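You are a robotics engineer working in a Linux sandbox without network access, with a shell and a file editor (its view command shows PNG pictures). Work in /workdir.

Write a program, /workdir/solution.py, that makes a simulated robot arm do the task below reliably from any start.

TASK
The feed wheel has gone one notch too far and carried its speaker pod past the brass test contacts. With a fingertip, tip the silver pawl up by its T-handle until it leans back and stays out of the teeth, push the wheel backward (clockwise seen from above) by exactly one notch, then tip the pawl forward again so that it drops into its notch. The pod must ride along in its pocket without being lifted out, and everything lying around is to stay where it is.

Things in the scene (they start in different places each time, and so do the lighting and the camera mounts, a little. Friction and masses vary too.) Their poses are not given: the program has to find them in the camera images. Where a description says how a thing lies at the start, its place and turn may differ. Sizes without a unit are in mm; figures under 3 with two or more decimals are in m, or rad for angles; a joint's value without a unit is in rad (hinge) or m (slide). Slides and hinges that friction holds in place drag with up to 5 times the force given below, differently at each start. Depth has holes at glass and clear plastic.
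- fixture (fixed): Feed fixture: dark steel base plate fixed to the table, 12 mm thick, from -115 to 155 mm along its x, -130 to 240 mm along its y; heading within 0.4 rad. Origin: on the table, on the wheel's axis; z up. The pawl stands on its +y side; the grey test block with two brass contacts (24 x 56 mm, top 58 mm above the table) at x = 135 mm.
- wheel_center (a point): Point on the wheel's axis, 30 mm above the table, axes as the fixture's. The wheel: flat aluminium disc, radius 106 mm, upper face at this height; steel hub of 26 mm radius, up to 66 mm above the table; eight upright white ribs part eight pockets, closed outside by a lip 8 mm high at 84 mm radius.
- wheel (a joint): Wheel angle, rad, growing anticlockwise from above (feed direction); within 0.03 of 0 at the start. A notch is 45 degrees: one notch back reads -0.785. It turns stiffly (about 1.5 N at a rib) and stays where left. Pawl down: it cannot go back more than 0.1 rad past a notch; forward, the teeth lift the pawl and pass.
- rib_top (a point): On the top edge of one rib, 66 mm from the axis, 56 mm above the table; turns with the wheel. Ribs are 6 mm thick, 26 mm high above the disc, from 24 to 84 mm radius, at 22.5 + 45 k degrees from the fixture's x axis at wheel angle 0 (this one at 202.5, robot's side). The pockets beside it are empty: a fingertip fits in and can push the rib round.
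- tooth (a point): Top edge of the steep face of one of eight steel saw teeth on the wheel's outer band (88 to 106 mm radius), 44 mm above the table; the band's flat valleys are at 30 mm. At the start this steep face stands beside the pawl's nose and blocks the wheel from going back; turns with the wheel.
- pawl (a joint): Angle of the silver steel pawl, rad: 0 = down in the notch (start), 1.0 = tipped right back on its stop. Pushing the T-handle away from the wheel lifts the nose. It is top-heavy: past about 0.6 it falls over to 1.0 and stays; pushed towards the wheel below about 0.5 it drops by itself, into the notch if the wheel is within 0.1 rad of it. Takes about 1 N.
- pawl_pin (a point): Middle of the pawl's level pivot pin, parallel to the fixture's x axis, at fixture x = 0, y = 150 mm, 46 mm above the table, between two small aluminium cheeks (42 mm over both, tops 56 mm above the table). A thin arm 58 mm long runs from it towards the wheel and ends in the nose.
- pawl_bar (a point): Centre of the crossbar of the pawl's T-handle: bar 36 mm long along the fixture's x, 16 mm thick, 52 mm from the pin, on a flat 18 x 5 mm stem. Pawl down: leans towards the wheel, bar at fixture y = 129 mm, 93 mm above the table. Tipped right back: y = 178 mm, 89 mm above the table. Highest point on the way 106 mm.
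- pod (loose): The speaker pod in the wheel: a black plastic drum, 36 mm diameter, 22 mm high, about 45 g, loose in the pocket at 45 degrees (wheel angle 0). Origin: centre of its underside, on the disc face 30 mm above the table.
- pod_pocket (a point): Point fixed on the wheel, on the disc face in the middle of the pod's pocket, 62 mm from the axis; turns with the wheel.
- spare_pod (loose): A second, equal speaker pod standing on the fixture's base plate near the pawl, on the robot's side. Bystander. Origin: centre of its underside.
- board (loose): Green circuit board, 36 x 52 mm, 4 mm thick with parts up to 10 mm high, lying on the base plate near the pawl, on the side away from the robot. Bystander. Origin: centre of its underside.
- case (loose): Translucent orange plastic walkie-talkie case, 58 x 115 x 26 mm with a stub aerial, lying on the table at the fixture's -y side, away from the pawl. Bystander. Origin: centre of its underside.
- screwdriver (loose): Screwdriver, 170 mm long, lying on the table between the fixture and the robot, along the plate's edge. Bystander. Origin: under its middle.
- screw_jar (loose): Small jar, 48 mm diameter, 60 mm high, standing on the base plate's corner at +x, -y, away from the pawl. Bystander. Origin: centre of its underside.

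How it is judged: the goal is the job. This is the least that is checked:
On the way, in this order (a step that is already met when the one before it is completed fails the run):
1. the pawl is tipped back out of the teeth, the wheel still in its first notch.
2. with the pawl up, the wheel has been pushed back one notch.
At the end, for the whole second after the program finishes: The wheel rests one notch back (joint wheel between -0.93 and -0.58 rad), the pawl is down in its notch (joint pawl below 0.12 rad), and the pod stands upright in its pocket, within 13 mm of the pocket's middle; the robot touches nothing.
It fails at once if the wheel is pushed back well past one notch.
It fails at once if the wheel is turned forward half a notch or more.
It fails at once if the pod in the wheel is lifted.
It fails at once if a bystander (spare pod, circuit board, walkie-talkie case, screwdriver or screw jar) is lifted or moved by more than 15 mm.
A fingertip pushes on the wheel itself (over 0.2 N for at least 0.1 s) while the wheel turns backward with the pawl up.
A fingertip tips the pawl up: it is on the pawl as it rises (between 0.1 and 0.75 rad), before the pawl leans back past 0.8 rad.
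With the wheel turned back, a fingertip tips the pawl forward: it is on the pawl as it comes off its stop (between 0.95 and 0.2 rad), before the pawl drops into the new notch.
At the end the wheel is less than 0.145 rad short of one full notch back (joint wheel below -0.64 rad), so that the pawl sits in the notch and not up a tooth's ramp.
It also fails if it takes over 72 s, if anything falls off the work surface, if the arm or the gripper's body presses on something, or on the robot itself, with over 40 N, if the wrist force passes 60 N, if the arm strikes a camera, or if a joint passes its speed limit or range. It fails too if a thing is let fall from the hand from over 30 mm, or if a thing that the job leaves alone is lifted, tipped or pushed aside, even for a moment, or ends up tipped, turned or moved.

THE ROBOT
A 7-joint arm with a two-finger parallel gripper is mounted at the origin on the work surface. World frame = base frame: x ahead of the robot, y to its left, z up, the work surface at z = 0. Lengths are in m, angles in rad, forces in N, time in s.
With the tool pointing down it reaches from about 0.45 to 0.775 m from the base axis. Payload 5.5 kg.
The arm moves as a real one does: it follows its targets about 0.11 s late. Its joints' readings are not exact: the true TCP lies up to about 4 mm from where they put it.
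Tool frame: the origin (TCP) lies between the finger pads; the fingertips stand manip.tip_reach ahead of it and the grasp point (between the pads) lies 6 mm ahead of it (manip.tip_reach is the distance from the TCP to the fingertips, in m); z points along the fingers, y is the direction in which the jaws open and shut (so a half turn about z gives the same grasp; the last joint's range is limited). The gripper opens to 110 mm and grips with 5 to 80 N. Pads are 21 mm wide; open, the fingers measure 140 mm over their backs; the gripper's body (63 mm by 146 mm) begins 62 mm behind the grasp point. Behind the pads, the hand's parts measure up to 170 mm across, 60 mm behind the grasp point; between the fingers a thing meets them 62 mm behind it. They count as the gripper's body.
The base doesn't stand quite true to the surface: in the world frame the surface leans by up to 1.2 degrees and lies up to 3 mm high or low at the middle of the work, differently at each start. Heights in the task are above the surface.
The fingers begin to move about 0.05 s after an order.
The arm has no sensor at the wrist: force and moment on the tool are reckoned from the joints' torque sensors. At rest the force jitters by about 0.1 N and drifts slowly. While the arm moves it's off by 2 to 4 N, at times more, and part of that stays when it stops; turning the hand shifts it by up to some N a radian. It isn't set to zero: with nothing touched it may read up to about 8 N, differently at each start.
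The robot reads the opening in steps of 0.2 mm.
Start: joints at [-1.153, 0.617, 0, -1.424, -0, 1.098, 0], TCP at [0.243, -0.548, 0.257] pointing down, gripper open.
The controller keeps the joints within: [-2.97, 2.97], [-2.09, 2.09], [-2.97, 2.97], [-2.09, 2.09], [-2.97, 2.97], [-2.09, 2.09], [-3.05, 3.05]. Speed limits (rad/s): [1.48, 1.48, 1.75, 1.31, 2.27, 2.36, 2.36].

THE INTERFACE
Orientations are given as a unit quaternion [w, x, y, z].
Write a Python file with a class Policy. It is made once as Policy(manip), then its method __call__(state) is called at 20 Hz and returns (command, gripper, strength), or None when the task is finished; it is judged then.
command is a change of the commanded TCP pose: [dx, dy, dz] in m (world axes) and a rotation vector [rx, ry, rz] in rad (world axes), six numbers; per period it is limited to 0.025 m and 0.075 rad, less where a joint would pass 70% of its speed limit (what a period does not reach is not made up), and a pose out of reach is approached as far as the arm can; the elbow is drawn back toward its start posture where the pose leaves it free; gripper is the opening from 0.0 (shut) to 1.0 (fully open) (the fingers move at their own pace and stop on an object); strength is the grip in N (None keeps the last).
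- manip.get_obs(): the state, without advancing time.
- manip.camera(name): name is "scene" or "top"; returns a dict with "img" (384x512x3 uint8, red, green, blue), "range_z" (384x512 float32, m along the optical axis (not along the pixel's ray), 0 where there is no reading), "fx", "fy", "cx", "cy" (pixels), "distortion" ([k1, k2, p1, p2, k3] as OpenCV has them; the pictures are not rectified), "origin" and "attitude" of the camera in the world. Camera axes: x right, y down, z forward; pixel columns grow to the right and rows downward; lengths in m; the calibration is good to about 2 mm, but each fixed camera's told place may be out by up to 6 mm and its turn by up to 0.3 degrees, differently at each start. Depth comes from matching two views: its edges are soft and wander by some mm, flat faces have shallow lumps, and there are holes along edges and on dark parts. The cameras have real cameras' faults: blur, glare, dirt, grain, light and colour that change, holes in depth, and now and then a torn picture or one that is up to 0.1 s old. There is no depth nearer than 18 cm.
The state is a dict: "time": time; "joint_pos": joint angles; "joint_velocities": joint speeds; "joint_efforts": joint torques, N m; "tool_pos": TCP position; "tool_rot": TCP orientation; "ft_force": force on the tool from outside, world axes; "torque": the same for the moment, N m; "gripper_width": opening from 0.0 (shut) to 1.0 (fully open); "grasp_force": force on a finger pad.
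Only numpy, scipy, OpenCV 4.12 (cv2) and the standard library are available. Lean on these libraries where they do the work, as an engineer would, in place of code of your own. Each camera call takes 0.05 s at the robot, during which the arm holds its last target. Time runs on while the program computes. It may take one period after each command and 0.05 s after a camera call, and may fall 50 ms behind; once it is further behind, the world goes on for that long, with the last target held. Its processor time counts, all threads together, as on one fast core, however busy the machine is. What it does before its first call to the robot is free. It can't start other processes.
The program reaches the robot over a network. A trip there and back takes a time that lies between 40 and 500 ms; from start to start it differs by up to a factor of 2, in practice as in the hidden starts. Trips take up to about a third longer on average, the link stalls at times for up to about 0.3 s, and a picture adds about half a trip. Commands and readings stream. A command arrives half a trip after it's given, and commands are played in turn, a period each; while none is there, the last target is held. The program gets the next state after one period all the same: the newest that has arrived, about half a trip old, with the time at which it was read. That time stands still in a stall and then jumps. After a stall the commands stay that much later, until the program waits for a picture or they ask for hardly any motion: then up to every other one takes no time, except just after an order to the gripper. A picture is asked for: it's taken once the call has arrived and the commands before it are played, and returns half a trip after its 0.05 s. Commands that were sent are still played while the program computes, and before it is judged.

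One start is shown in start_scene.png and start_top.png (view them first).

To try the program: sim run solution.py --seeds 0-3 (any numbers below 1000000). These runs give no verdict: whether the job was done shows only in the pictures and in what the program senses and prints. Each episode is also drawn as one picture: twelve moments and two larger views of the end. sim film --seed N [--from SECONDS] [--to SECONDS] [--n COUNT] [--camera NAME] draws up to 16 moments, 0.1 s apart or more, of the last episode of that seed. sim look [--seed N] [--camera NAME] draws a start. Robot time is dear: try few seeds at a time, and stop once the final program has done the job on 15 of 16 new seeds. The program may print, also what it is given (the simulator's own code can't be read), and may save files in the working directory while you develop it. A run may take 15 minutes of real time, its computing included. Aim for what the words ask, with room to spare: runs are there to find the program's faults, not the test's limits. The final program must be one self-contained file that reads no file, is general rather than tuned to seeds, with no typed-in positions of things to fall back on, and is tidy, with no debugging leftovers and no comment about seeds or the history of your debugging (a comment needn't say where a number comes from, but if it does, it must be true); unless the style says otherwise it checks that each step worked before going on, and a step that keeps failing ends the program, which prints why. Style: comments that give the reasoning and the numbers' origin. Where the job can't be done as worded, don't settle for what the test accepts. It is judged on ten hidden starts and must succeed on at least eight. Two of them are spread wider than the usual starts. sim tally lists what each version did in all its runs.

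View /workdir/start_scene.png

View /workdir/start_top.png

```bash
cd /workdir; ls -la; sim --help; sim run --help; sim look --help; sim film --help; nproc; python3 -c "import cv2,scipy,numpy;print(cv2.__version__,scipy.__version__,numpy.__version__)"; python3 -c "import matplotlib"
```

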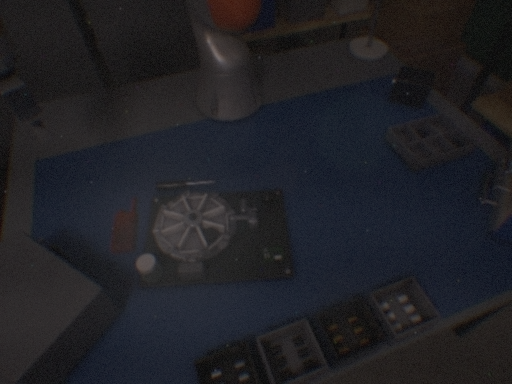

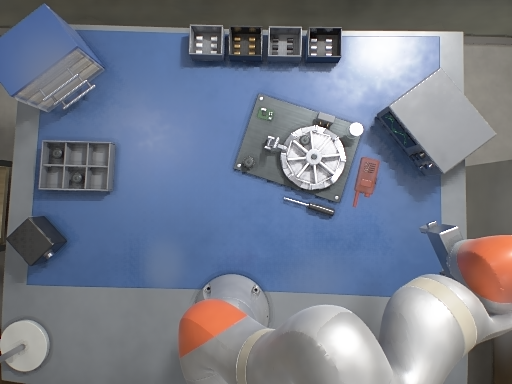

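```text
total 500
drwxr-xr-x  3 agent agent   4096 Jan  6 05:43 .
drwxr-xr-x 23 root  root    4096 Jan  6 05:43 ..
drwxr-xr-x  2 agent agent   4096 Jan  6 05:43 pics
-rw-r--r--  1 agent agent 285066 Jan  1  1970 start_scene.png
-rw-r--r--  1 agent agent 211145 Jan  1  1970 start_top.png
usage: sim [-h] {run,look,film,tally} ...

positional arguments:
  {run,look,film,tally}

options:
  -h, --help            show this help message and exit
usage: sim run [-h] [--seeds SEEDS] [--film] program

positional arguments:
  program

options:
  -h, --help     show this help message and exit
  --seeds SEEDS
  --film
usage: sim look [-h] [--seed SEED] [--camera CAMERA]

options:
  -h, --help       show this help message and exit
  --seed SEED
  --camera CAMERA
usage: sim film [-h] [--seed SEED] [--from START] [--to STOP] [--n N]
                [--camera CAMERA]

options:
  -h, --help       show this help message and exit
  --seed SEED
  --from START
  --to STOP
  --n N
  --camera CAMERA
4
4.12.0 1.16.1 2.3.5
Traceback (most recent call last):
  File "<string>", line 1, in <module>
    import matplotlib
ModuleNotFoundError: No module named 'matplotlib'
```

```bash
cd /workdir; mkdir -p data; cat > probe.py <<'E'
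import numpy as np, pickle, time, os
class Policy:
    def __init__(s, manip):
        s.m=manip
        print([a for a in dir(manip) if not a.startswith('_')], manip.tip_reach)
    def __call__(s, st):
        print(st)
        d={'top':[],'scene':[],'st':st}
        for i in range(3):
            for c in ('top','scene'):
                d[c].append(s.m.camera(c))
                print(c, s.m.get_obs()['time'])
        n=len(os.listdir('data'))
        pickle.dump(d,open('data/p%d_%d.pkl'%(n,os.getpid()),'wb'))
        for c in ('top','scene'):
            print({k:v for k,v in d[c][0].items() if k not in('img','range_z')})
        return None
E
time sim run probe.py --seeds 0-5; ls data pics; sim tally
```

```text
seed 0: ran (2.46 s)
  peaks (forces smoothed over 0.04 s; joint_speed as a share of its limit): {'wrist_N': 0.03, 'joint_speed': 0.0}
  printed:
    ['PlanningError', 'camera', 'get_obs', 'tip_reach'] 0.019
    {'time': 0.0, 'joint_pos': array([-1.15300385e+00,  6.17297936e-01,  7.56394486e-06, -1.42439814e+00,
           -7.28591537e-08,  1.09829013e+00,  7.38599692e-06]), 'joint_velocities': array([-0.00326217, -0.00112331, -0.00263632,  0.00021904,  0.0012013 ,
            0.00505412,  0.00061669]), 'joint_efforts': array([ -2.1880857 , -62.58331955,  -2.49172904,  27.1695328 ,
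            -1.77189781,  -0.4176969 ,  -0.10048765]), 'tool_pos': array([ 0.24344978, -0.54838981,  0.25651213]), 'tool_rot': array([ 6.74580516e-04,  5.45094902e-01,  8.38373964e-01, -4.36019979e-04]), 'ft_force': array([ 2.51411903,  2.79244413, -4.54723019]), 'torque': array([ 0.50002567, -0.64431489, -0.12075419]), 'grasp_force': 0.0, 'gripper_width': 0.9995746606334841}
    top 0.1417
    scene 0.3667
    top 0.5667
    scene 0.7167
    top 0.9417
    scene 1.1167
    {'fx': 393.92, 'fy': 393.92, 'cx': 254.78000000000003, 'cy': 160.3, 'distortion': array([ 0.16, -0.22,  0.  ,  0.  ,  0.  ]), 'origin': array([ 0.39329492, -0.09910181,  1.3026437 ]), 'attitude': array([ 0.03717009, -0.70352287,  0.70902891, -0.03085371])}
    {'fx': 343.84000000000003, 'fy': 343.68000000000006, 'cx': 256.3, 'cy': 191.82, 'distortion': array([-0.028 ,  0.0185,  0.    ,  0.    ,  0.    ]), 'origin': array([ 1.02869014, -0.29149647,  0.7749164 ]), 'attitude': array([-0.28269163,  0.77562568,  0.5330929 , -0.18520852])}
seed 1: ran (2.41 s)
  peaks (forces smoothed over 0.04 s; joint_speed as a share of its limit): {'wrist_N': 0.03, 'joint_speed': 0.0}
  printed:
    ['PlanningError', 'camera', 'get_obs', 'tip_reach'] 0.019
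    {'time': 0.0, 'joint_pos': array([-1.15299909e+00,  6.17302244e-01,  8.63679727e-07, -1.42440297e+00,
            1.36860125e-06,  1.09830270e+00, -1.97259675e-06]), 'joint_velocities': array([-0.00288735,  0.00021537,  0.00366064,  0.00347406,  0.00159016,
            0.00321213,  0.001451  ]), 'joint_efforts': array([  1.97256474, -60.51201096,   0.91305612,  23.92818796,
            -0.25671036,   0.65457876,   0.07138341]), 'tool_pos': array([ 0.24344694, -0.54838459,  0.25650781]), 'tool_rot': array([ 6.64774952e-04,  5.45091551e-01,  8.38376153e-01, -4.31196651e-04]), 'ft_force': array([-0.14767487, -4.11639144, -1.21180254]), 'torque': array([-0.20004374, -0.01809064,  0.05703993]), 'grasp_force': 0.0, 'gripper_width': 0.9995746606334841}
    top 0.1417
    scene 0.3333
    top 0.5083
    scene 0.7
    top 0.8833
    scene 1.0667
    {'fx': 393.92, 'fy': 393.92, 'cx': 254.78000000000003, 'cy': 160.3, 'distortion': array([ 0.16, -0.22,  0.  ,  0.  ,  0.  ]), 'origin': array([ 0.39724219, -0.07257788,  1.32296664]), 'attitude': array([ 0.03169277, -0.69923502,  0.71350955, -0.03114609])}
    {'fx': 343.84000000000003, 'fy': 343.68000000000006, 'cx': 256.3, 'cy': 191.82, 'distortion': array([-0.028 ,  0.0185,  0.    ,  0.    ,  0.    ]), 'origin': array([ 1.04332197, -0.30346917,  0.72766382]), 'attitude': array([-0.30097015,  0.78199969,  0.50926689, -0.19631783])}
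seed 2: ran (2.73 s)
  peaks (forces smoothed over 0.04 s; joint_speed as a share of its limit): {'wrist_N': 0.03, 'joint_speed': 0.0}
  printed:
    ['PlanningError', 'camera', 'get_obs', 'tip_reach'] 0.019
    {'time': 0.0, 'joint_pos': array([-1.15299276e+00,  6.17302409e-01,  3.87583004e-06, -1.42439863e+00,
           -3.85665584e-06,  1.09830641e+00,  1.07685580e-06]), 'joint_velocities': array([ 0.00202351,  0.0013088 ,  0.00192932, -0.00183892,  0.00130938,
            0.00131   ,  0.00047995]), 'joint_efforts': array([-3.01458063e-01, -6.23003510e+01, -3.19229293e-01,  2.63874384e+01,
           -3.33060161e-01, -3.96159091e-02, -2.46817044e-02]), 'tool_pos': array([ 0.24345117, -0.54838373,  0.25650926]), 'tool_rot': array([ 6.64176099e-04,  5.45088154e-01,  8.38378361e-01, -4.32537854e-04]), 'ft_force': array([-0.20620976, -0.37293043, -4.28933109]), 'torque': array([-0.08462922,  0.30817965, -0.02515862]), 'grasp_force': 0.0, 'gripper_width': 0.9995746606334841}
    top 0.2417
    scene 0.475
    top 0.7083
    scene 0.925
    top 1.15
    scene 1.375
    {'fx': 393.92, 'fy': 393.92, 'cx': 254.78000000000003, 'cy': 160.3, 'distortion': array([ 0.16, -0.22,  0.  ,  0.  ,  0.  ]), 'origin': array([ 0.38210222, -0.07547255,  1.3255967 ]), 'attitude': array([-0.03357223,  0.71142588, -0.70078181,  0.04063238])}
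    {'fx': 343.84000000000003, 'fy': 343.68000000000006, 'cx': 256.3, 'cy': 191.82, 'distortion': array([-0.028 ,  0.0185,  0.    ,  0.    ,  0.    ]), 'origin': array([ 1.04504449, -0.2872422 ,  0.75899512]), 'attitude': array([-0.27824725,  0.77294297,  0.53661716, -0.19282026])}
seed 3: ran (2.28 s)
  peaks (forces smoothed over 0.04 s; joint_speed as a share of its limit): {'wrist_N': 0.04, 'joint_speed': 0.0}
  printed:
    ['PlanningError', 'camera', 'get_obs', 'tip_reach'] 0.019
    {'time': 0.0, 'joint_pos': array([-1.15299744e+00,  6.17301604e-01, -8.97194893e-07, -1.42439918e+00,
            7.77994949e-06,  1.09830014e+00,  2.81692735e-06]), 'joint_velocities': array([ 3.27690243e-04,  1.77559931e-03, -6.28065824e-04, -1.34797041e-03,
           -9.06442766e-06, -1.06888110e-03, -1.05746264e-04]), 'joint_efforts': array([-2.32539514e+00, -5.89980825e+01, -1.97326655e+00,  2.40600635e+01,
           -1.06047564e+00, -8.12170377e-02, -5.87818186e-02]), 'tool_pos': array([ 0.24344933, -0.5483862 ,  0.25650955]), 'tool_rot': array([ 6.68984447e-04,  5.45094689e-01,  8.38374109e-01, -4.31132957e-04]), 'ft_force': array([1.76019061, 0.95765786, 2.04872163]), 'torque': array([ 0.14188861, -0.09969537, -0.08529196]), 'grasp_force': 0.0, 'gripper_width': 0.9995746606334841}
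    top 0.125
    scene 0.2833
    top 0.4333
    scene 0.6083
    top 0.775
    scene 0.9417
    {'fx': 393.92, 'fy': 393.92, 'cx': 254.78000000000003, 'cy': 160.3, 'distortion': array([ 0.16, -0.22,  0.  ,  0.  ,  0.  ]), 'origin': array([ 0.37349342, -0.0814994 ,  1.32269571]), 'attitude': array([-0.0377573 ,  0.71439557, -0.69816298,  0.02796091])}
    {'fx': 343.84000000000003, 'fy': 343.68000000000006, 'cx': 256.3, 'cy': 191.82, 'distortion': array([-0.028 ,  0.0185,  0.    ,  0.    ,  0.    ]), 'origin': array([ 1.0317584 , -0.29654428,  0.76884856]), 'attitude': array([-0.27557551,  0.77848452,  0.53312439, -0.18384338])}
seed 4: ran (2.53 s)
  peaks (forces smoothed over 0.04 s; joint_speed as a share of its limit): {'wrist_N': 0.03, 'joint_speed': 0.0}
  printed:
    ['PlanningError', 'camera', 'get_obs', 'tip_reach'] 0.019
    {'time': 0.0, 'joint_pos': array([-1.15299796e+00,  6.17302517e-01,  2.59027559e-06, -1.42439518e+00,
            2.32526683e-06,  1.09830001e+00, -7.63590501e-06]), 'joint_velocities': array([-9.85968780e-04, -1.39627681e-03, -1.30165696e-03,  3.34009454e-04,
            1.17667140e-03, -1.52922565e-03,  5.15900160e-05]), 'joint_efforts': array([  4.29127533, -60.88495576,   3.2320385 ,  25.66358   ,
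             0.72739853,  -0.30085499,  -0.22953542]), 'tool_pos': array([ 0.24345031, -0.54838764,  0.25651043]), 'tool_rot': array([ 6.69555432e-04,  5.45088297e-01,  8.38378263e-01, -4.33202015e-04]), 'ft_force': array([-5.47480137, -1.33550533, -1.15159215]), 'torque': array([-0.15939681,  0.88270762, -0.21169182]), 'grasp_force': 0.0, 'gripper_width': 0.9995746606334841}
    top 0.1583
    scene 0.3583
    top 0.575
    scene 0.775
    top 0.9667
    scene 1.175
    {'fx': 393.92, 'fy': 393.92, 'cx': 254.78000000000003, 'cy': 160.3, 'distortion': array([ 0.16, -0.22,  0.  ,  0.  ,  0.  ]), 'origin': array([ 0.39199108, -0.08244796,  1.32896617]), 'attitude': array([-0.03792686,  0.71027723, -0.70224306,  0.03037249])}
    {'fx': 343.84000000000003, 'fy': 343.68000000000006, 'cx': 256.3, 'cy': 191.82, 'distortion': array([-0.028 ,  0.0185,  0.    ,  0.    ,  0.    ]), 'origin': array([ 1.05345689, -0.26437237,  0.75869132]), 'attitude': array([-0.29102085,  0.77156632,  0.52604632, -0.20800852])}
seed 5: ran (2.61 s)
  peaks (forces smoothed over 0.04 s; joint_speed as a share of its limit): {'wrist_N': 0.02, 'joint_speed': 0.0}
  printed:
    ['PlanningError', 'camera', 'get_obs', 'tip_reach'] 0.019
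    {'time': 0.0, 'joint_pos': array([-1.15299692e+00,  6.17297445e-01,  1.35379505e-06, -1.42440652e+00,
            3.29557729e-06,  1.09829395e+00, -9.27309844e-06]), 'joint_velocities': array([-0.00168592, -0.00239409,  0.00071221,  0.00098889,  0.00100288,
           -0.00312817, -0.00190191]), 'joint_efforts': array([ 1.87510054e-01, -5.94492735e+01,  1.26382783e-02,  2.37346230e+01,
           -1.10677639e-01,  9.95479534e-01,  2.96987539e-01]), 'tool_pos': array([ 0.24344928, -0.54838489,  0.25650943]), 'tool_rot': array([ 6.69508488e-04,  5.45087781e-01,  8.38378599e-01, -4.33083623e-04]), 'ft_force': array([-0.20948983, -2.97574892, -0.88864859]), 'torque': array([-0.76638898, -0.02472671,  0.27540589]), 'grasp_force': 0.0, 'gripper_width': 0.9995746606334841}
    top 0.1167
    scene 0.5
    top 0.6833
    scene 0.875
    top 1.0583
    scene 1.2667
    {'fx': 393.92, 'fy': 393.92, 'cx': 254.78000000000003, 'cy': 160.3, 'distortion': array([ 0.16, -0.22,  0.  ,  0.  ,  0.  ]), 'origin': array([ 0.38577715, -0.08472954,  1.31144938]), 'attitude': array([ 0.03255895, -0.70060911,  0.71206928, -0.03231309])}
    {'fx': 343.84000000000003, 'fy': 343.68000000000006, 'cx': 256.3, 'cy': 191.82, 'distortion': array([-0.028 ,  0.0185,  0.    ,  0.    ,  0.    ]), 'origin': array([ 1.03502419, -0.30808977,  0.75570469]), 'attitude': array([-0.29125469,  0.77463712,  0.53117724, -0.18154553])}
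6 run
data:
p0_877.pkl
p1_875.pkl
p2_873.pkl
p3_871.pkl
p4_2091.pkl
p5_2235.pkl

pics:
version 1, probe.py: 6 runs, on seeds 0-5; peak wrist force 0 N, highest fall 0 mm, largest shift of a thing to be left alone 0 mm
The program as it stands hasn't run.

real	0m17.487s
user	0m0.040s
sys	0m0.009s
```

```bash
cd /workdir; cat > viz.py <<'E'
import numpy as np, pickle, glob, cv2
from scipy.spatial.transform import Rotation as R
def proj(c,P):
    Rm=R.from_quat(c['attitude'],scalar_first=True).as_matrix()
    K=np.array([[c['fx'],0,c['cx']],[0,c['fy'],c['cy']],[0,0,1]])
    return cv2.projectPoints(((P-c['origin'])@Rm).reshape(-1,3),np.zeros(3),np.zeros(3),K,c['distortion'])[0].reshape(-1,2)
def cloud(c):
    Rm=R.from_quat(c['attitude'],scalar_first=True).as_matrix()
    K=np.array([[c['fx'],0,c['cx']],[0,c['fy'],c['cy']],[0,0,1]])
    u,v=np.meshgrid(np.arange(512.),np.arange(384.))
    n=cv2.undistortPoints(np.stack([u,v],-1).reshape(-1,1,2),K,c['distortion']).reshape(384,512,2)
    z=c['range_z']
    P=np.dstack([n*z[...,None],z])@Rm.T+c['origin']
    P[z==0]=np.nan
    return P
if __name__=='__main__':
  for cam,w in (('top',80),('scene',105)):
    rows=[]
    for f in sorted(glob.glob('data/p*.pkl')):
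        d=pickle.load(open(f,'rb')); c=d[cam][0]
        u,v=proj(c,np.array([[.61,-.15,0.03]]))[0].astype(int)
        sl=np.s_[v-w:v+w,u-w:u+w]
        im=np.mean([x['img'] for x in d[cam]],0)[sl]; im=np.clip(im/np.percentile(im,99.5)*255,0,255).astype(np.uint8)[...,::-1]
        z=cloud(c)[...,2][sl]
        zi=cv2.applyColorMap(np.clip((np.nan_to_num(z)+.01)/.12*255,0,255).astype(np.uint8),cv2.COLORMAP_TURBO); zi[np.isnan(z)]=0
        rows.append(np.hstack([cv2.resize(im,(480,480),interpolation=cv2.INTER_CUBIC),cv2.resize(zi,(480,480),interpolation=cv2.INTER_NEAREST)]))
    cv2.imwrite(f'v_{cam}.png',np.vstack([np.hstack(rows[i:i+2]) for i in (0,2,4)]))
E
python3 viz.py
```

View /workdir/v_top.png

View /workdir/v_scene.png

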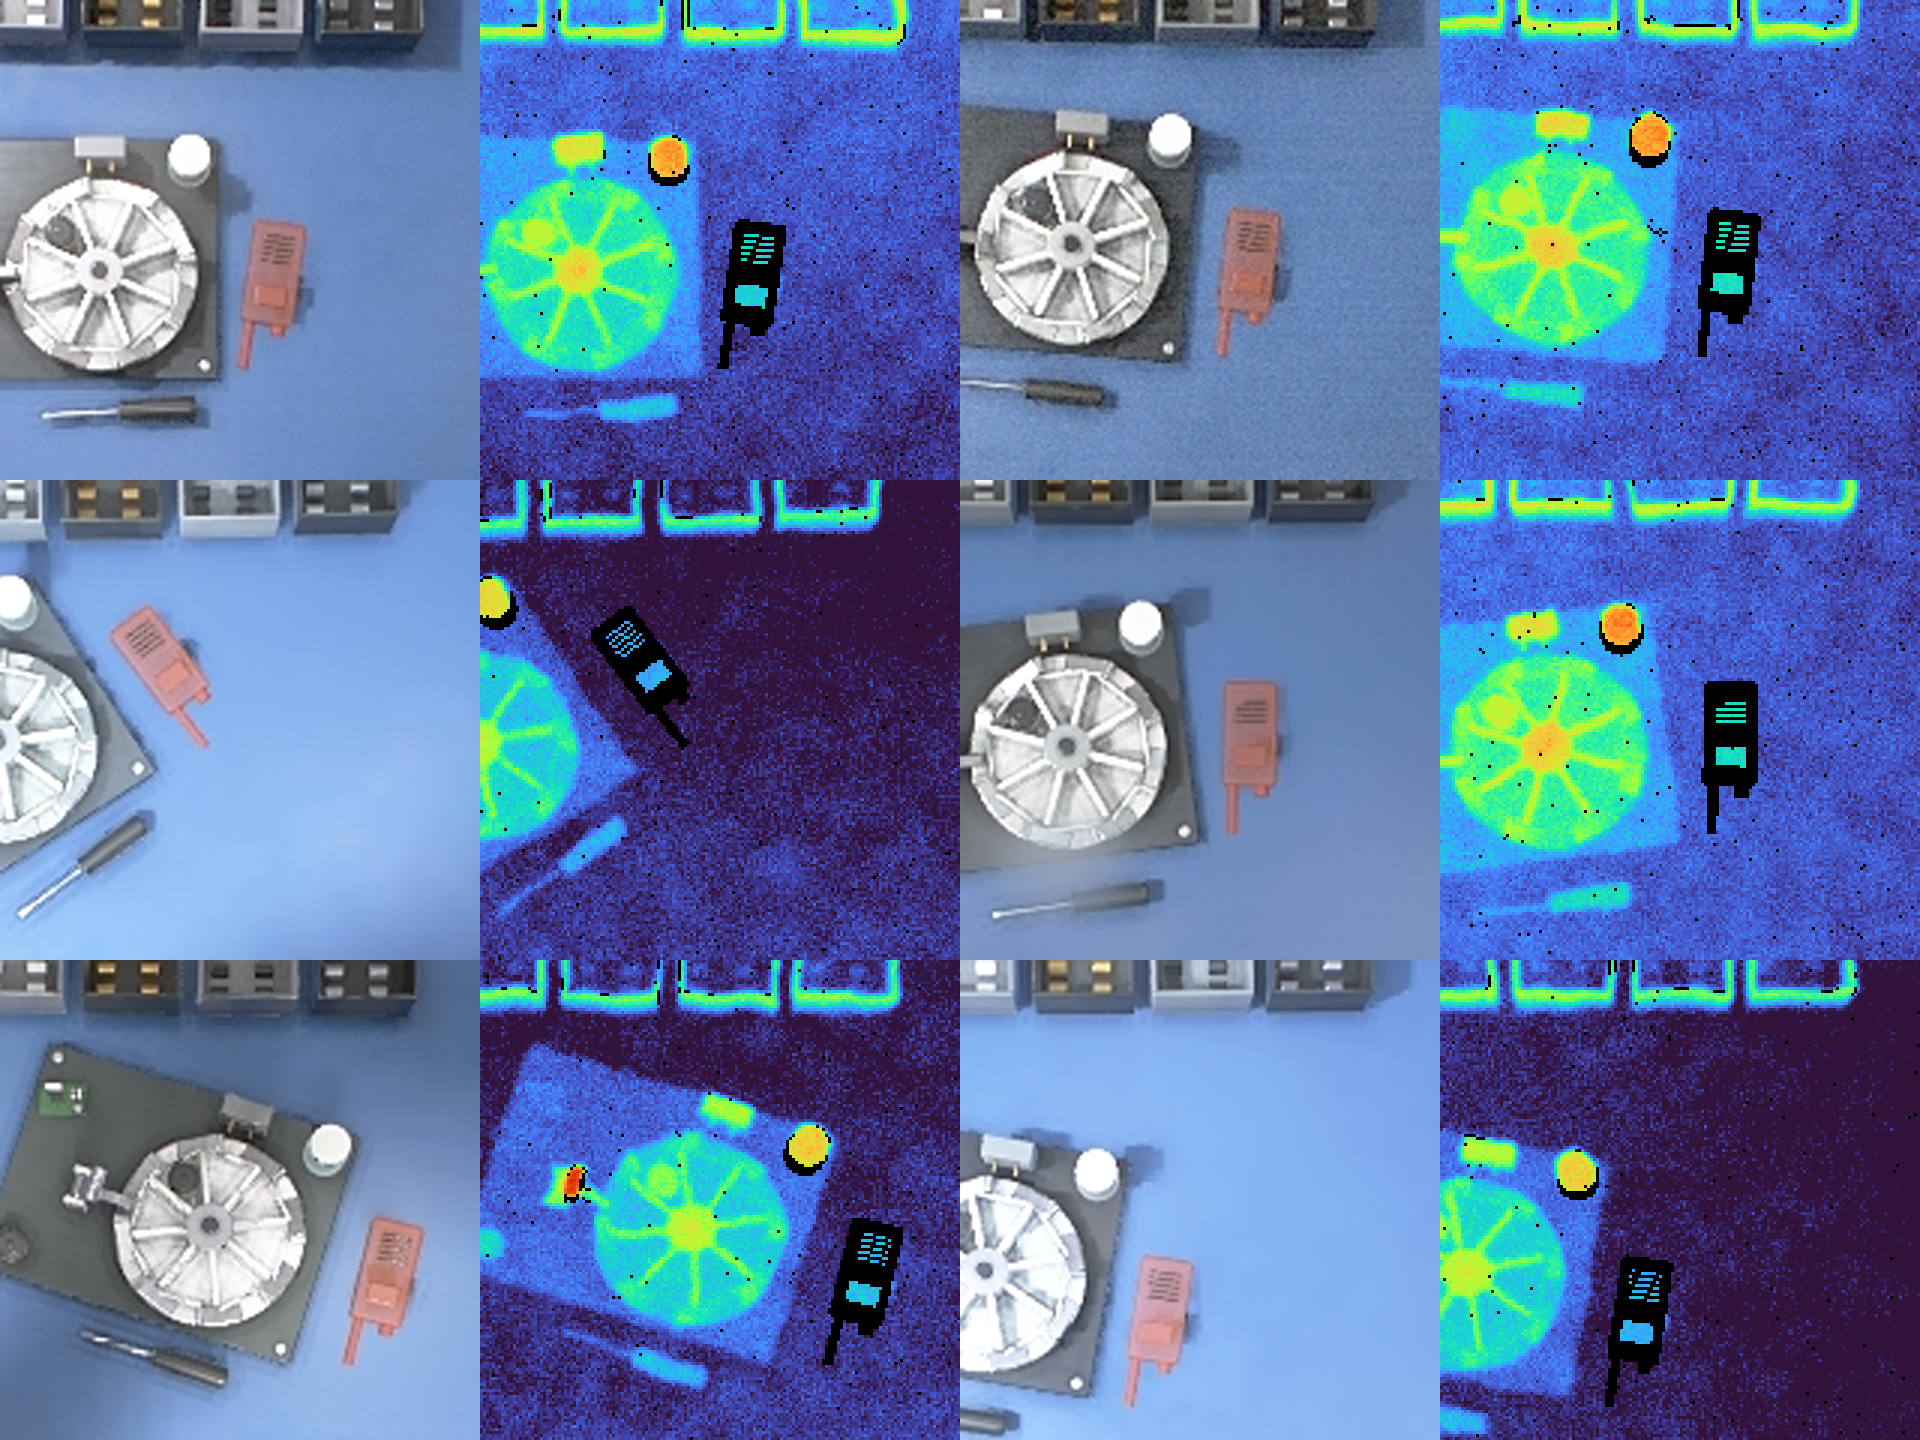

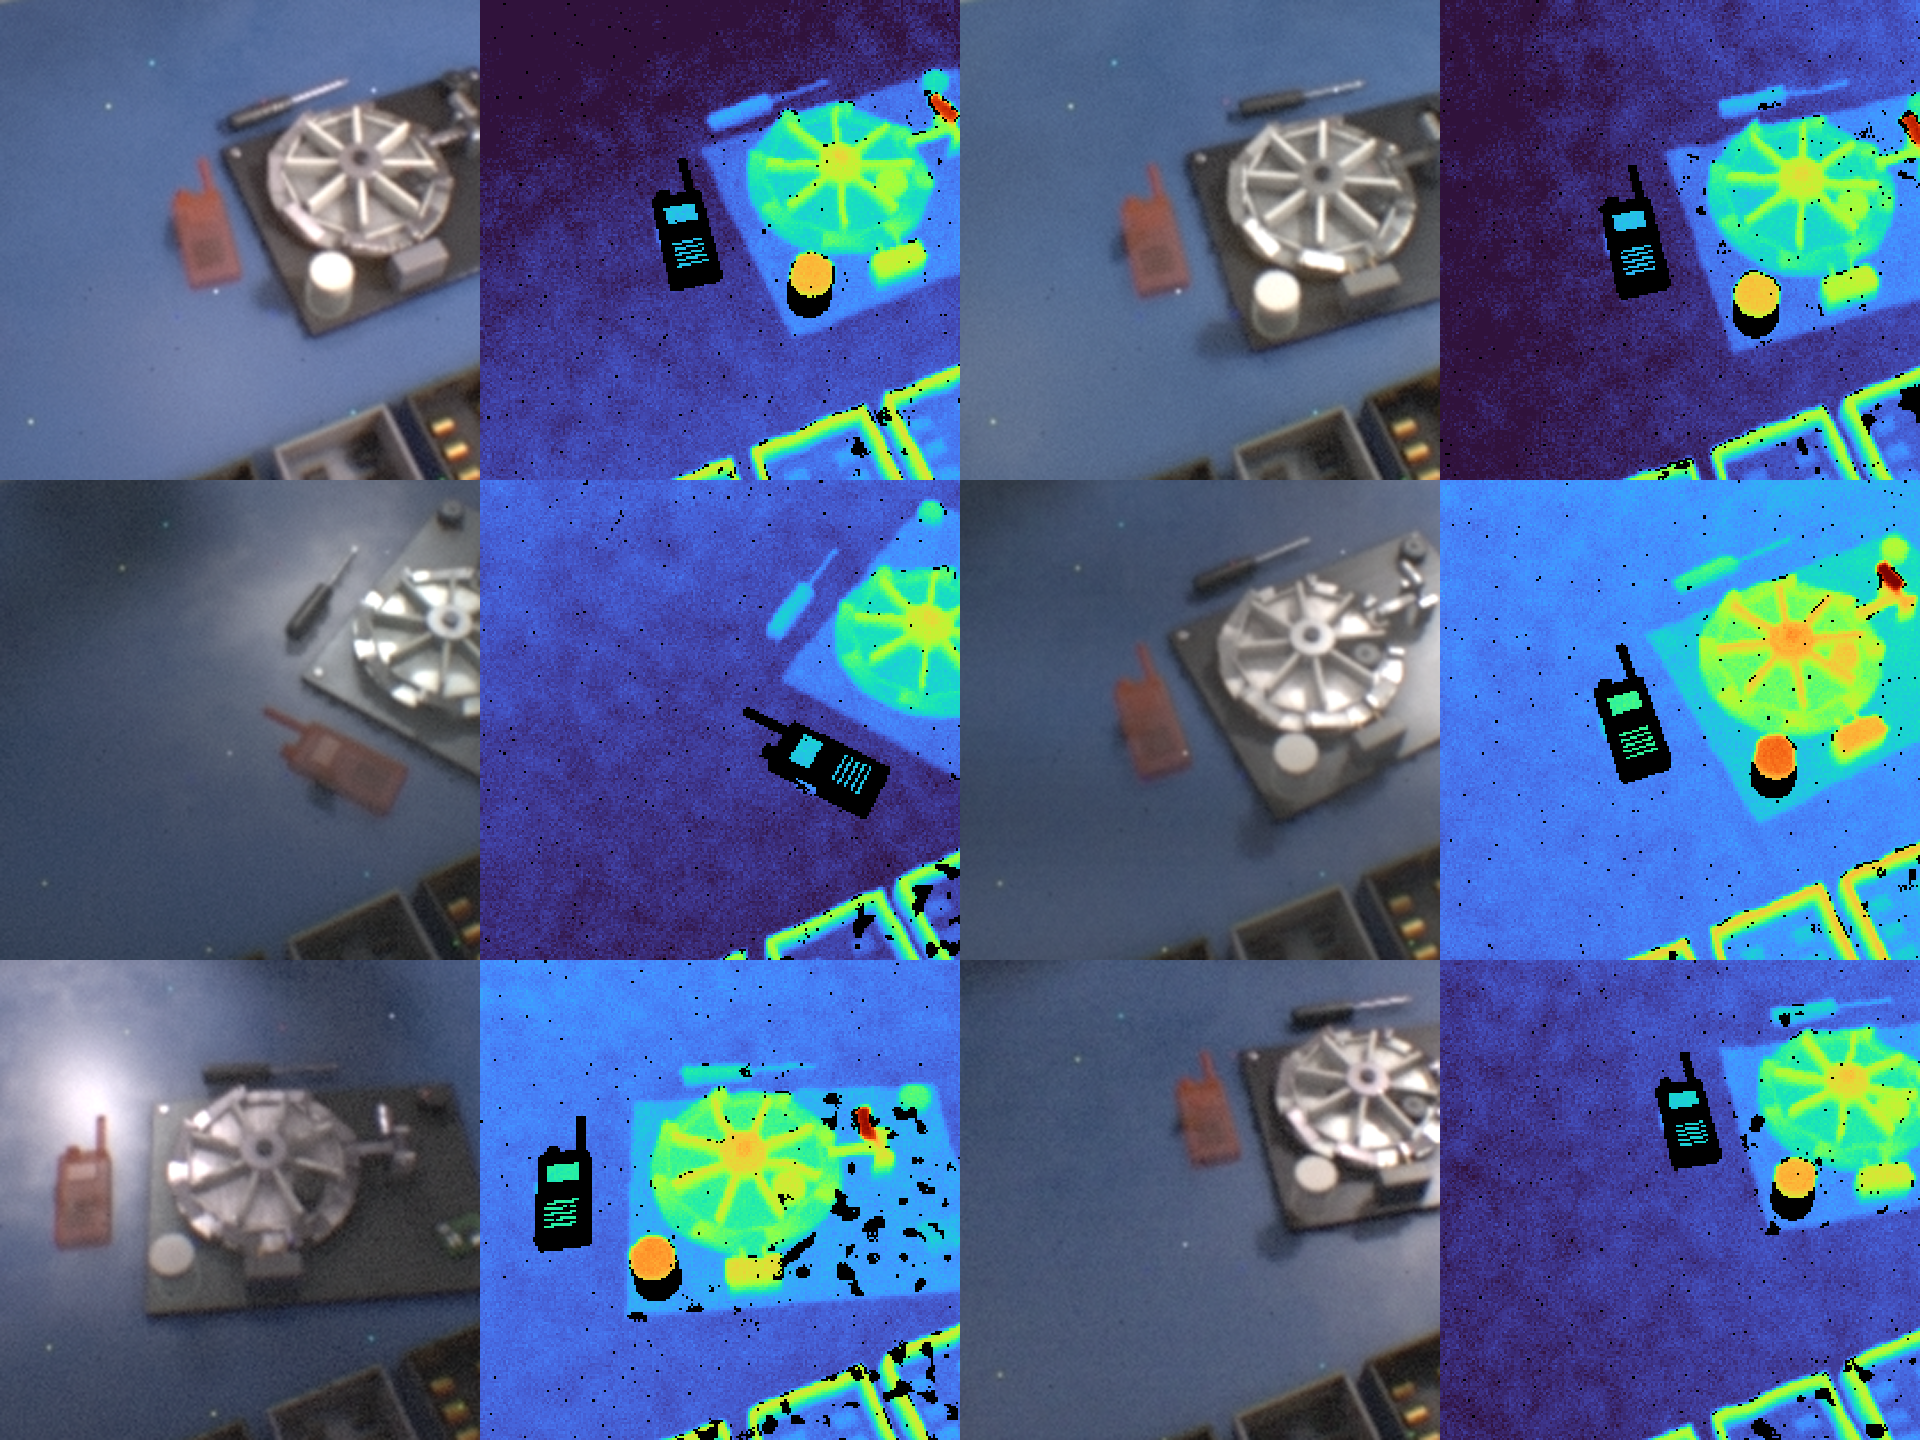

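```bash
cd /workdir; cat > per0.py <<'E'
import numpy as np, pickle, glob, cv2, time
from viz import *
def plane(P):
    m=(P[...,0]>.3)&(P[...,0]<.85)&(abs(P[...,1])<.4)&(abs(P[...,2])<.04)
    Q=P[m][::5]; A=np.c_[Q[:,:2]-[.6,0],np.ones(len(Q))]
    c=np.array([0,0,np.median(Q[:,2])])
    for t in (.012,.008,.006,.005,.004,.004,.004,.004):
        k=abs(A@c-Q[:,2])<t; c=np.linalg.lstsq(A[k],Q[k,2],rcond=None)[0]
    return c
def model(x,y):
    r=np.hypot(x,y); a=np.arctan2(y,x)
    h=np.where((x>-.115)&(x<.155)&(y>-.13)&(y<.24),.012,0)
    h=np.where(r<.106,.032,h)
    d=(a%(np.pi/4))-np.pi/8
    h=np.where((r<.084)&(abs(r*np.sin(d))<.003),.056,h)
    h=np.where(r<.026,.06,h)
    h=np.where((abs(x-.135)<.012)&(abs(y)<.028),.058,h)
    h=np.where((abs(x)<.021)&(abs(y-.15)<.01),.05,h)
    h=np.where((abs(x)<.018)&(abs(y-.129)<.008),.1,h)
    return h.astype(np.float32)
def find(P,c):
    h=P[...,2]-((P[...,0]-.6)*c[0]+P[...,1]*c[1]+c[2])
    g=.004; ok=np.isfinite(h)&(P[...,0]>.1)&(P[...,0]<1.09)&(abs(P[...,1])<.59)
    i=((P[ok][:,0]-.1)/g+.5).astype(int); j=((P[ok][:,1]+.6)/g+.5).astype(int)
    S=np.zeros((251,301),np.float32);N=S.copy(); np.add.at(S,(i,j),np.clip(h[ok],0,.11)); np.add.at(N,(i,j),1)
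    H=cv2.GaussianBlur(S,(0,0),.8)/(cv2.GaussianBlur(N,(0,0),.8)+1e-3)
    u=np.arange(-45,46)*g; X,Y=np.meshgrid(u,u,indexing='ij'); best=(-1,)
    for a in np.arange(-1,1,.03):
        T=cv2.GaussianBlur(model(np.cos(a)*X+np.sin(a)*Y,-np.sin(a)*X+np.cos(a)*Y),(0,0),1)
        _,s,_,l=cv2.minMaxLoc(cv2.matchTemplate(H,T,cv2.TM_CCOEFF_NORMED))
        best=max(best,(s,.1+(l[1]+45)*g,-.6+(l[0]+45)*g,a))
    return best
if __name__=='__main__':
  for f in sorted(glob.glob('data/p*.pkl')):
    d=pickle.load(open(f,'rb'))
    for cam in ('top','scene'):
        P=cloud(d[cam][0]); c=plane(P); t=time.time(); print(f,cam,c.round(4),np.round(find(P,c),3),time.time()-t)
    z=np.array([x['range_z'] for x in d['top']])[:,100:200,100:200]; z[z==0]=np.nan; print(np.nanmean(np.std(z,0)))
E
python3 per0.py
cat > probe2.py <<'E'
import numpy as np, pickle, os, cv2
from scipy.spatial.transform import Rotation as R
E
sed -n '/^def cloud/,/return P/p' viz.py >> probe2.py; sed -n '/^def plane/,/return best/p' per0.py >> probe2.py
cat >> probe2.py <<'E'
class Policy:
    def __init__(s,m): s.m=m; s.g=s.run(); s.log=[]
    def __call__(s,st):
        s.st=st; s.log.append(st); return next(s.g,None)
    def move(s,p,yaw,T):
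        r=R.from_euler('z',yaw)*R.from_euler('y',np.pi)
        dp=p-s.p; dr=(r*s.r.inv()).as_rotvec(); u=np.linspace(0,1,int(T*20)+1)
        for k in np.diff(u*u*(3-2*u)): yield np.r_[dp*k,dr*k],0.,20
        s.p=p;s.r=r
        for i in range(12): yield np.zeros(6),0.,20
        print(s.st['time'],(s.st['tool_pos']-p).round(4),(R.from_quat(s.st['tool_rot'],scalar_first=True)*r.inv()).as_rotvec().round(4),s.st['joint_pos'].round(2),s.st['ft_force'].round(1))
    def shot(s):
        s.d.append({'st':s.st,**{c:[s.m.camera(c) for i in range(2)] for c in('top','scene')}})
    def run(s):
        s.d=[]; s.shot(); s.p=s.st['tool_pos']; s.r=R.from_quat(s.st['tool_rot'],scalar_first=True)
        P=cloud(s.d[0]['top'][0]); _,x,y,a=find(P,plane(P)); print(x,y,a)
        yield from s.move(np.array([x,y,.25]),a-np.pi/2,3.5)
        for off,z,yaw in (((0,.0),.14,a-np.pi/2),((0,.09),.15,a-np.pi/2),((-.05,-.05),.11,a-np.pi/4),((-.05,-.05),.11,a)):
            yield from s.move(np.array([x+off[0],y+off[1],z]),yaw,1.5); s.shot()
        pickle.dump((s.d,s.log,(x,y,a)),open('data/h%d.pkl'%int(x*1000),'wb'))
E
sim run probe2.py --seeds 4; ls pics data
```

```text
data/p0_877.pkl top [0.019  0.0023 0.0003] [0.88  0.576 0.008 0.02 ] 0.2209334373474121
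data/p0_877.pkl scene [ 0.021   0.004  -0.0032] [0.852 0.568 0.012 0.02 ] 0.19634580612182617
0.0021019338
data/p1_875.pkl top [0.0057 0.014  0.0044] [ 0.881  0.604 -0.004 -0.07 ] 0.12175464630126953
data/p1_875.pkl scene [ 0.0039  0.0192 -0.0026] [ 0.867  0.588  0.    -0.07 ] 0.13849282264709473
0.0020808629
data/p2_873.pkl top [-0.0189  0.0048 -0.0073] [0.874 0.592 0.12  0.53 ] 0.20070767402648926
data/p2_873.pkl scene [-0.0159  0.0022 -0.0027] [0.843 0.596 0.108 0.56 ] 0.18573379516601562
0.0021237868
data/p3_871.pkl top [-0.0018  0.0126  0.0048] [ 0.89   0.58  -0.004  0.11 ] 0.18561458587646484
data/p3_871.pkl scene [-0.005   0.0143  0.0128] [ 0.867  0.572 -0.008  0.14 ] 0.1836085319519043
0.0020425639
data/p4_2091.pkl top [-0.0136 -0.0039 -0.0071] [ 0.884  0.584 -0.112 -0.31 ] 0.1963787078857422
data/p4_2091.pkl scene [-0.0146 -0.0026  0.0051] [ 0.866  0.576 -0.108 -0.28 ] 0.20449113845825195
0.0021050775
data/p5_2235.pkl top [-0.0017  0.0175 -0.0065] [ 0.877  0.536  0.088 -0.19 ] 0.19689321517944336
data/p5_2235.pkl scene [-0.0028  0.0156  0.0001] [ 0.851  0.532  0.088 -0.19 ] 0.18116426467895508
0.0020755602
seed 4: ran (18.1 s, 0.07 s of it while the program computed)
  peaks (forces smoothed over 0.04 s; joint_speed as a share of its limit): {'wrist_N': 2.05, 'joint_speed': 0.39}
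  printed:
    0.584 -0.11199999999999999 -0.3099999999999994
    4.95 [-0. -0. -0.] [-0.  0. -0.] [-0.18  0.61 -0.01 -1.45  0.01  1.08  1.69] [-4.3  0.5 -0.9]
    7.05 [-0. -0.  0.] [ 0.  0. -0.] [-0.19  0.76 -0.   -1.51  0.    0.87  1.69] [-3.  -0.1  1. ]
    9.9917 [-0. -0. -0.] [-0.  0. -0.] [-0.04  0.73 -0.   -1.55  0.    0.87  1.84] [-2.9 -1.2 -0.5]
    12.9583 [-0.  0. -0.] [ 0.  0. -0.] [-0.38  0.75  0.12 -1.64 -0.12  0.75  0.89] [-3.5  1.3 -0.7]
    15.8917 [-0. -0. -0.] [-0.  0. -0.] [-0.43  0.76  0.19 -1.64 -0.19  0.76  0.16] [-2.2 -0.3  0.2]
seed 4 drawn, picture: /workdir/pics/film_7_4.png
1 run
data:
h584.pkl
p0_877.pkl
p1_875.pkl
p2_873.pkl
p3_871.pkl
p4_2091.pkl
p5_2235.pkl

pics:
film_7_4.png
```

View /workdir/pics/film_7_4.png

```bash
cd /workdir; cat > v2.py <<'E'
from viz import *
d,log,(x,y,a)=pickle.load(open('data/h584.pkl','rb'))
rows=[]
for s in d[1:]:
    row=[]
    for cam,w in(('scene',60),('top',60)):
        c=s[cam][0]; u,v=proj(c,s['st']['tool_pos'][None])[0].astype(int); sl=np.s_[v-w:v+w,u-w:u+w]
        im=np.mean([x['img'] for x in s[cam]],0)[sl]; im=(np.clip(im/np.percentile(im,99.5),0,1)**.7*255).astype(np.uint8)[...,::-1].copy()
        z=cloud(c)[...,2][sl]
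        zi=cv2.applyColorMap(np.clip((np.nan_to_num(z)+.01)/.25*255,0,255).astype(np.uint8),cv2.COLORMAP_TURBO); zi[np.isnan(z)]=0
        im[w,w]=(0,0,255); zi[w,w]=255
        row+=[cv2.resize(im,(480,480),interpolation=cv2.INTER_CUBIC),cv2.resize(zi,(480,480),interpolation=cv2.INTER_NEAREST)]
    rows.append(np.hstack(row))
cv2.imwrite('v.png',np.vstack(rows))
E
python3 v2.py
```

View /workdir/v.png

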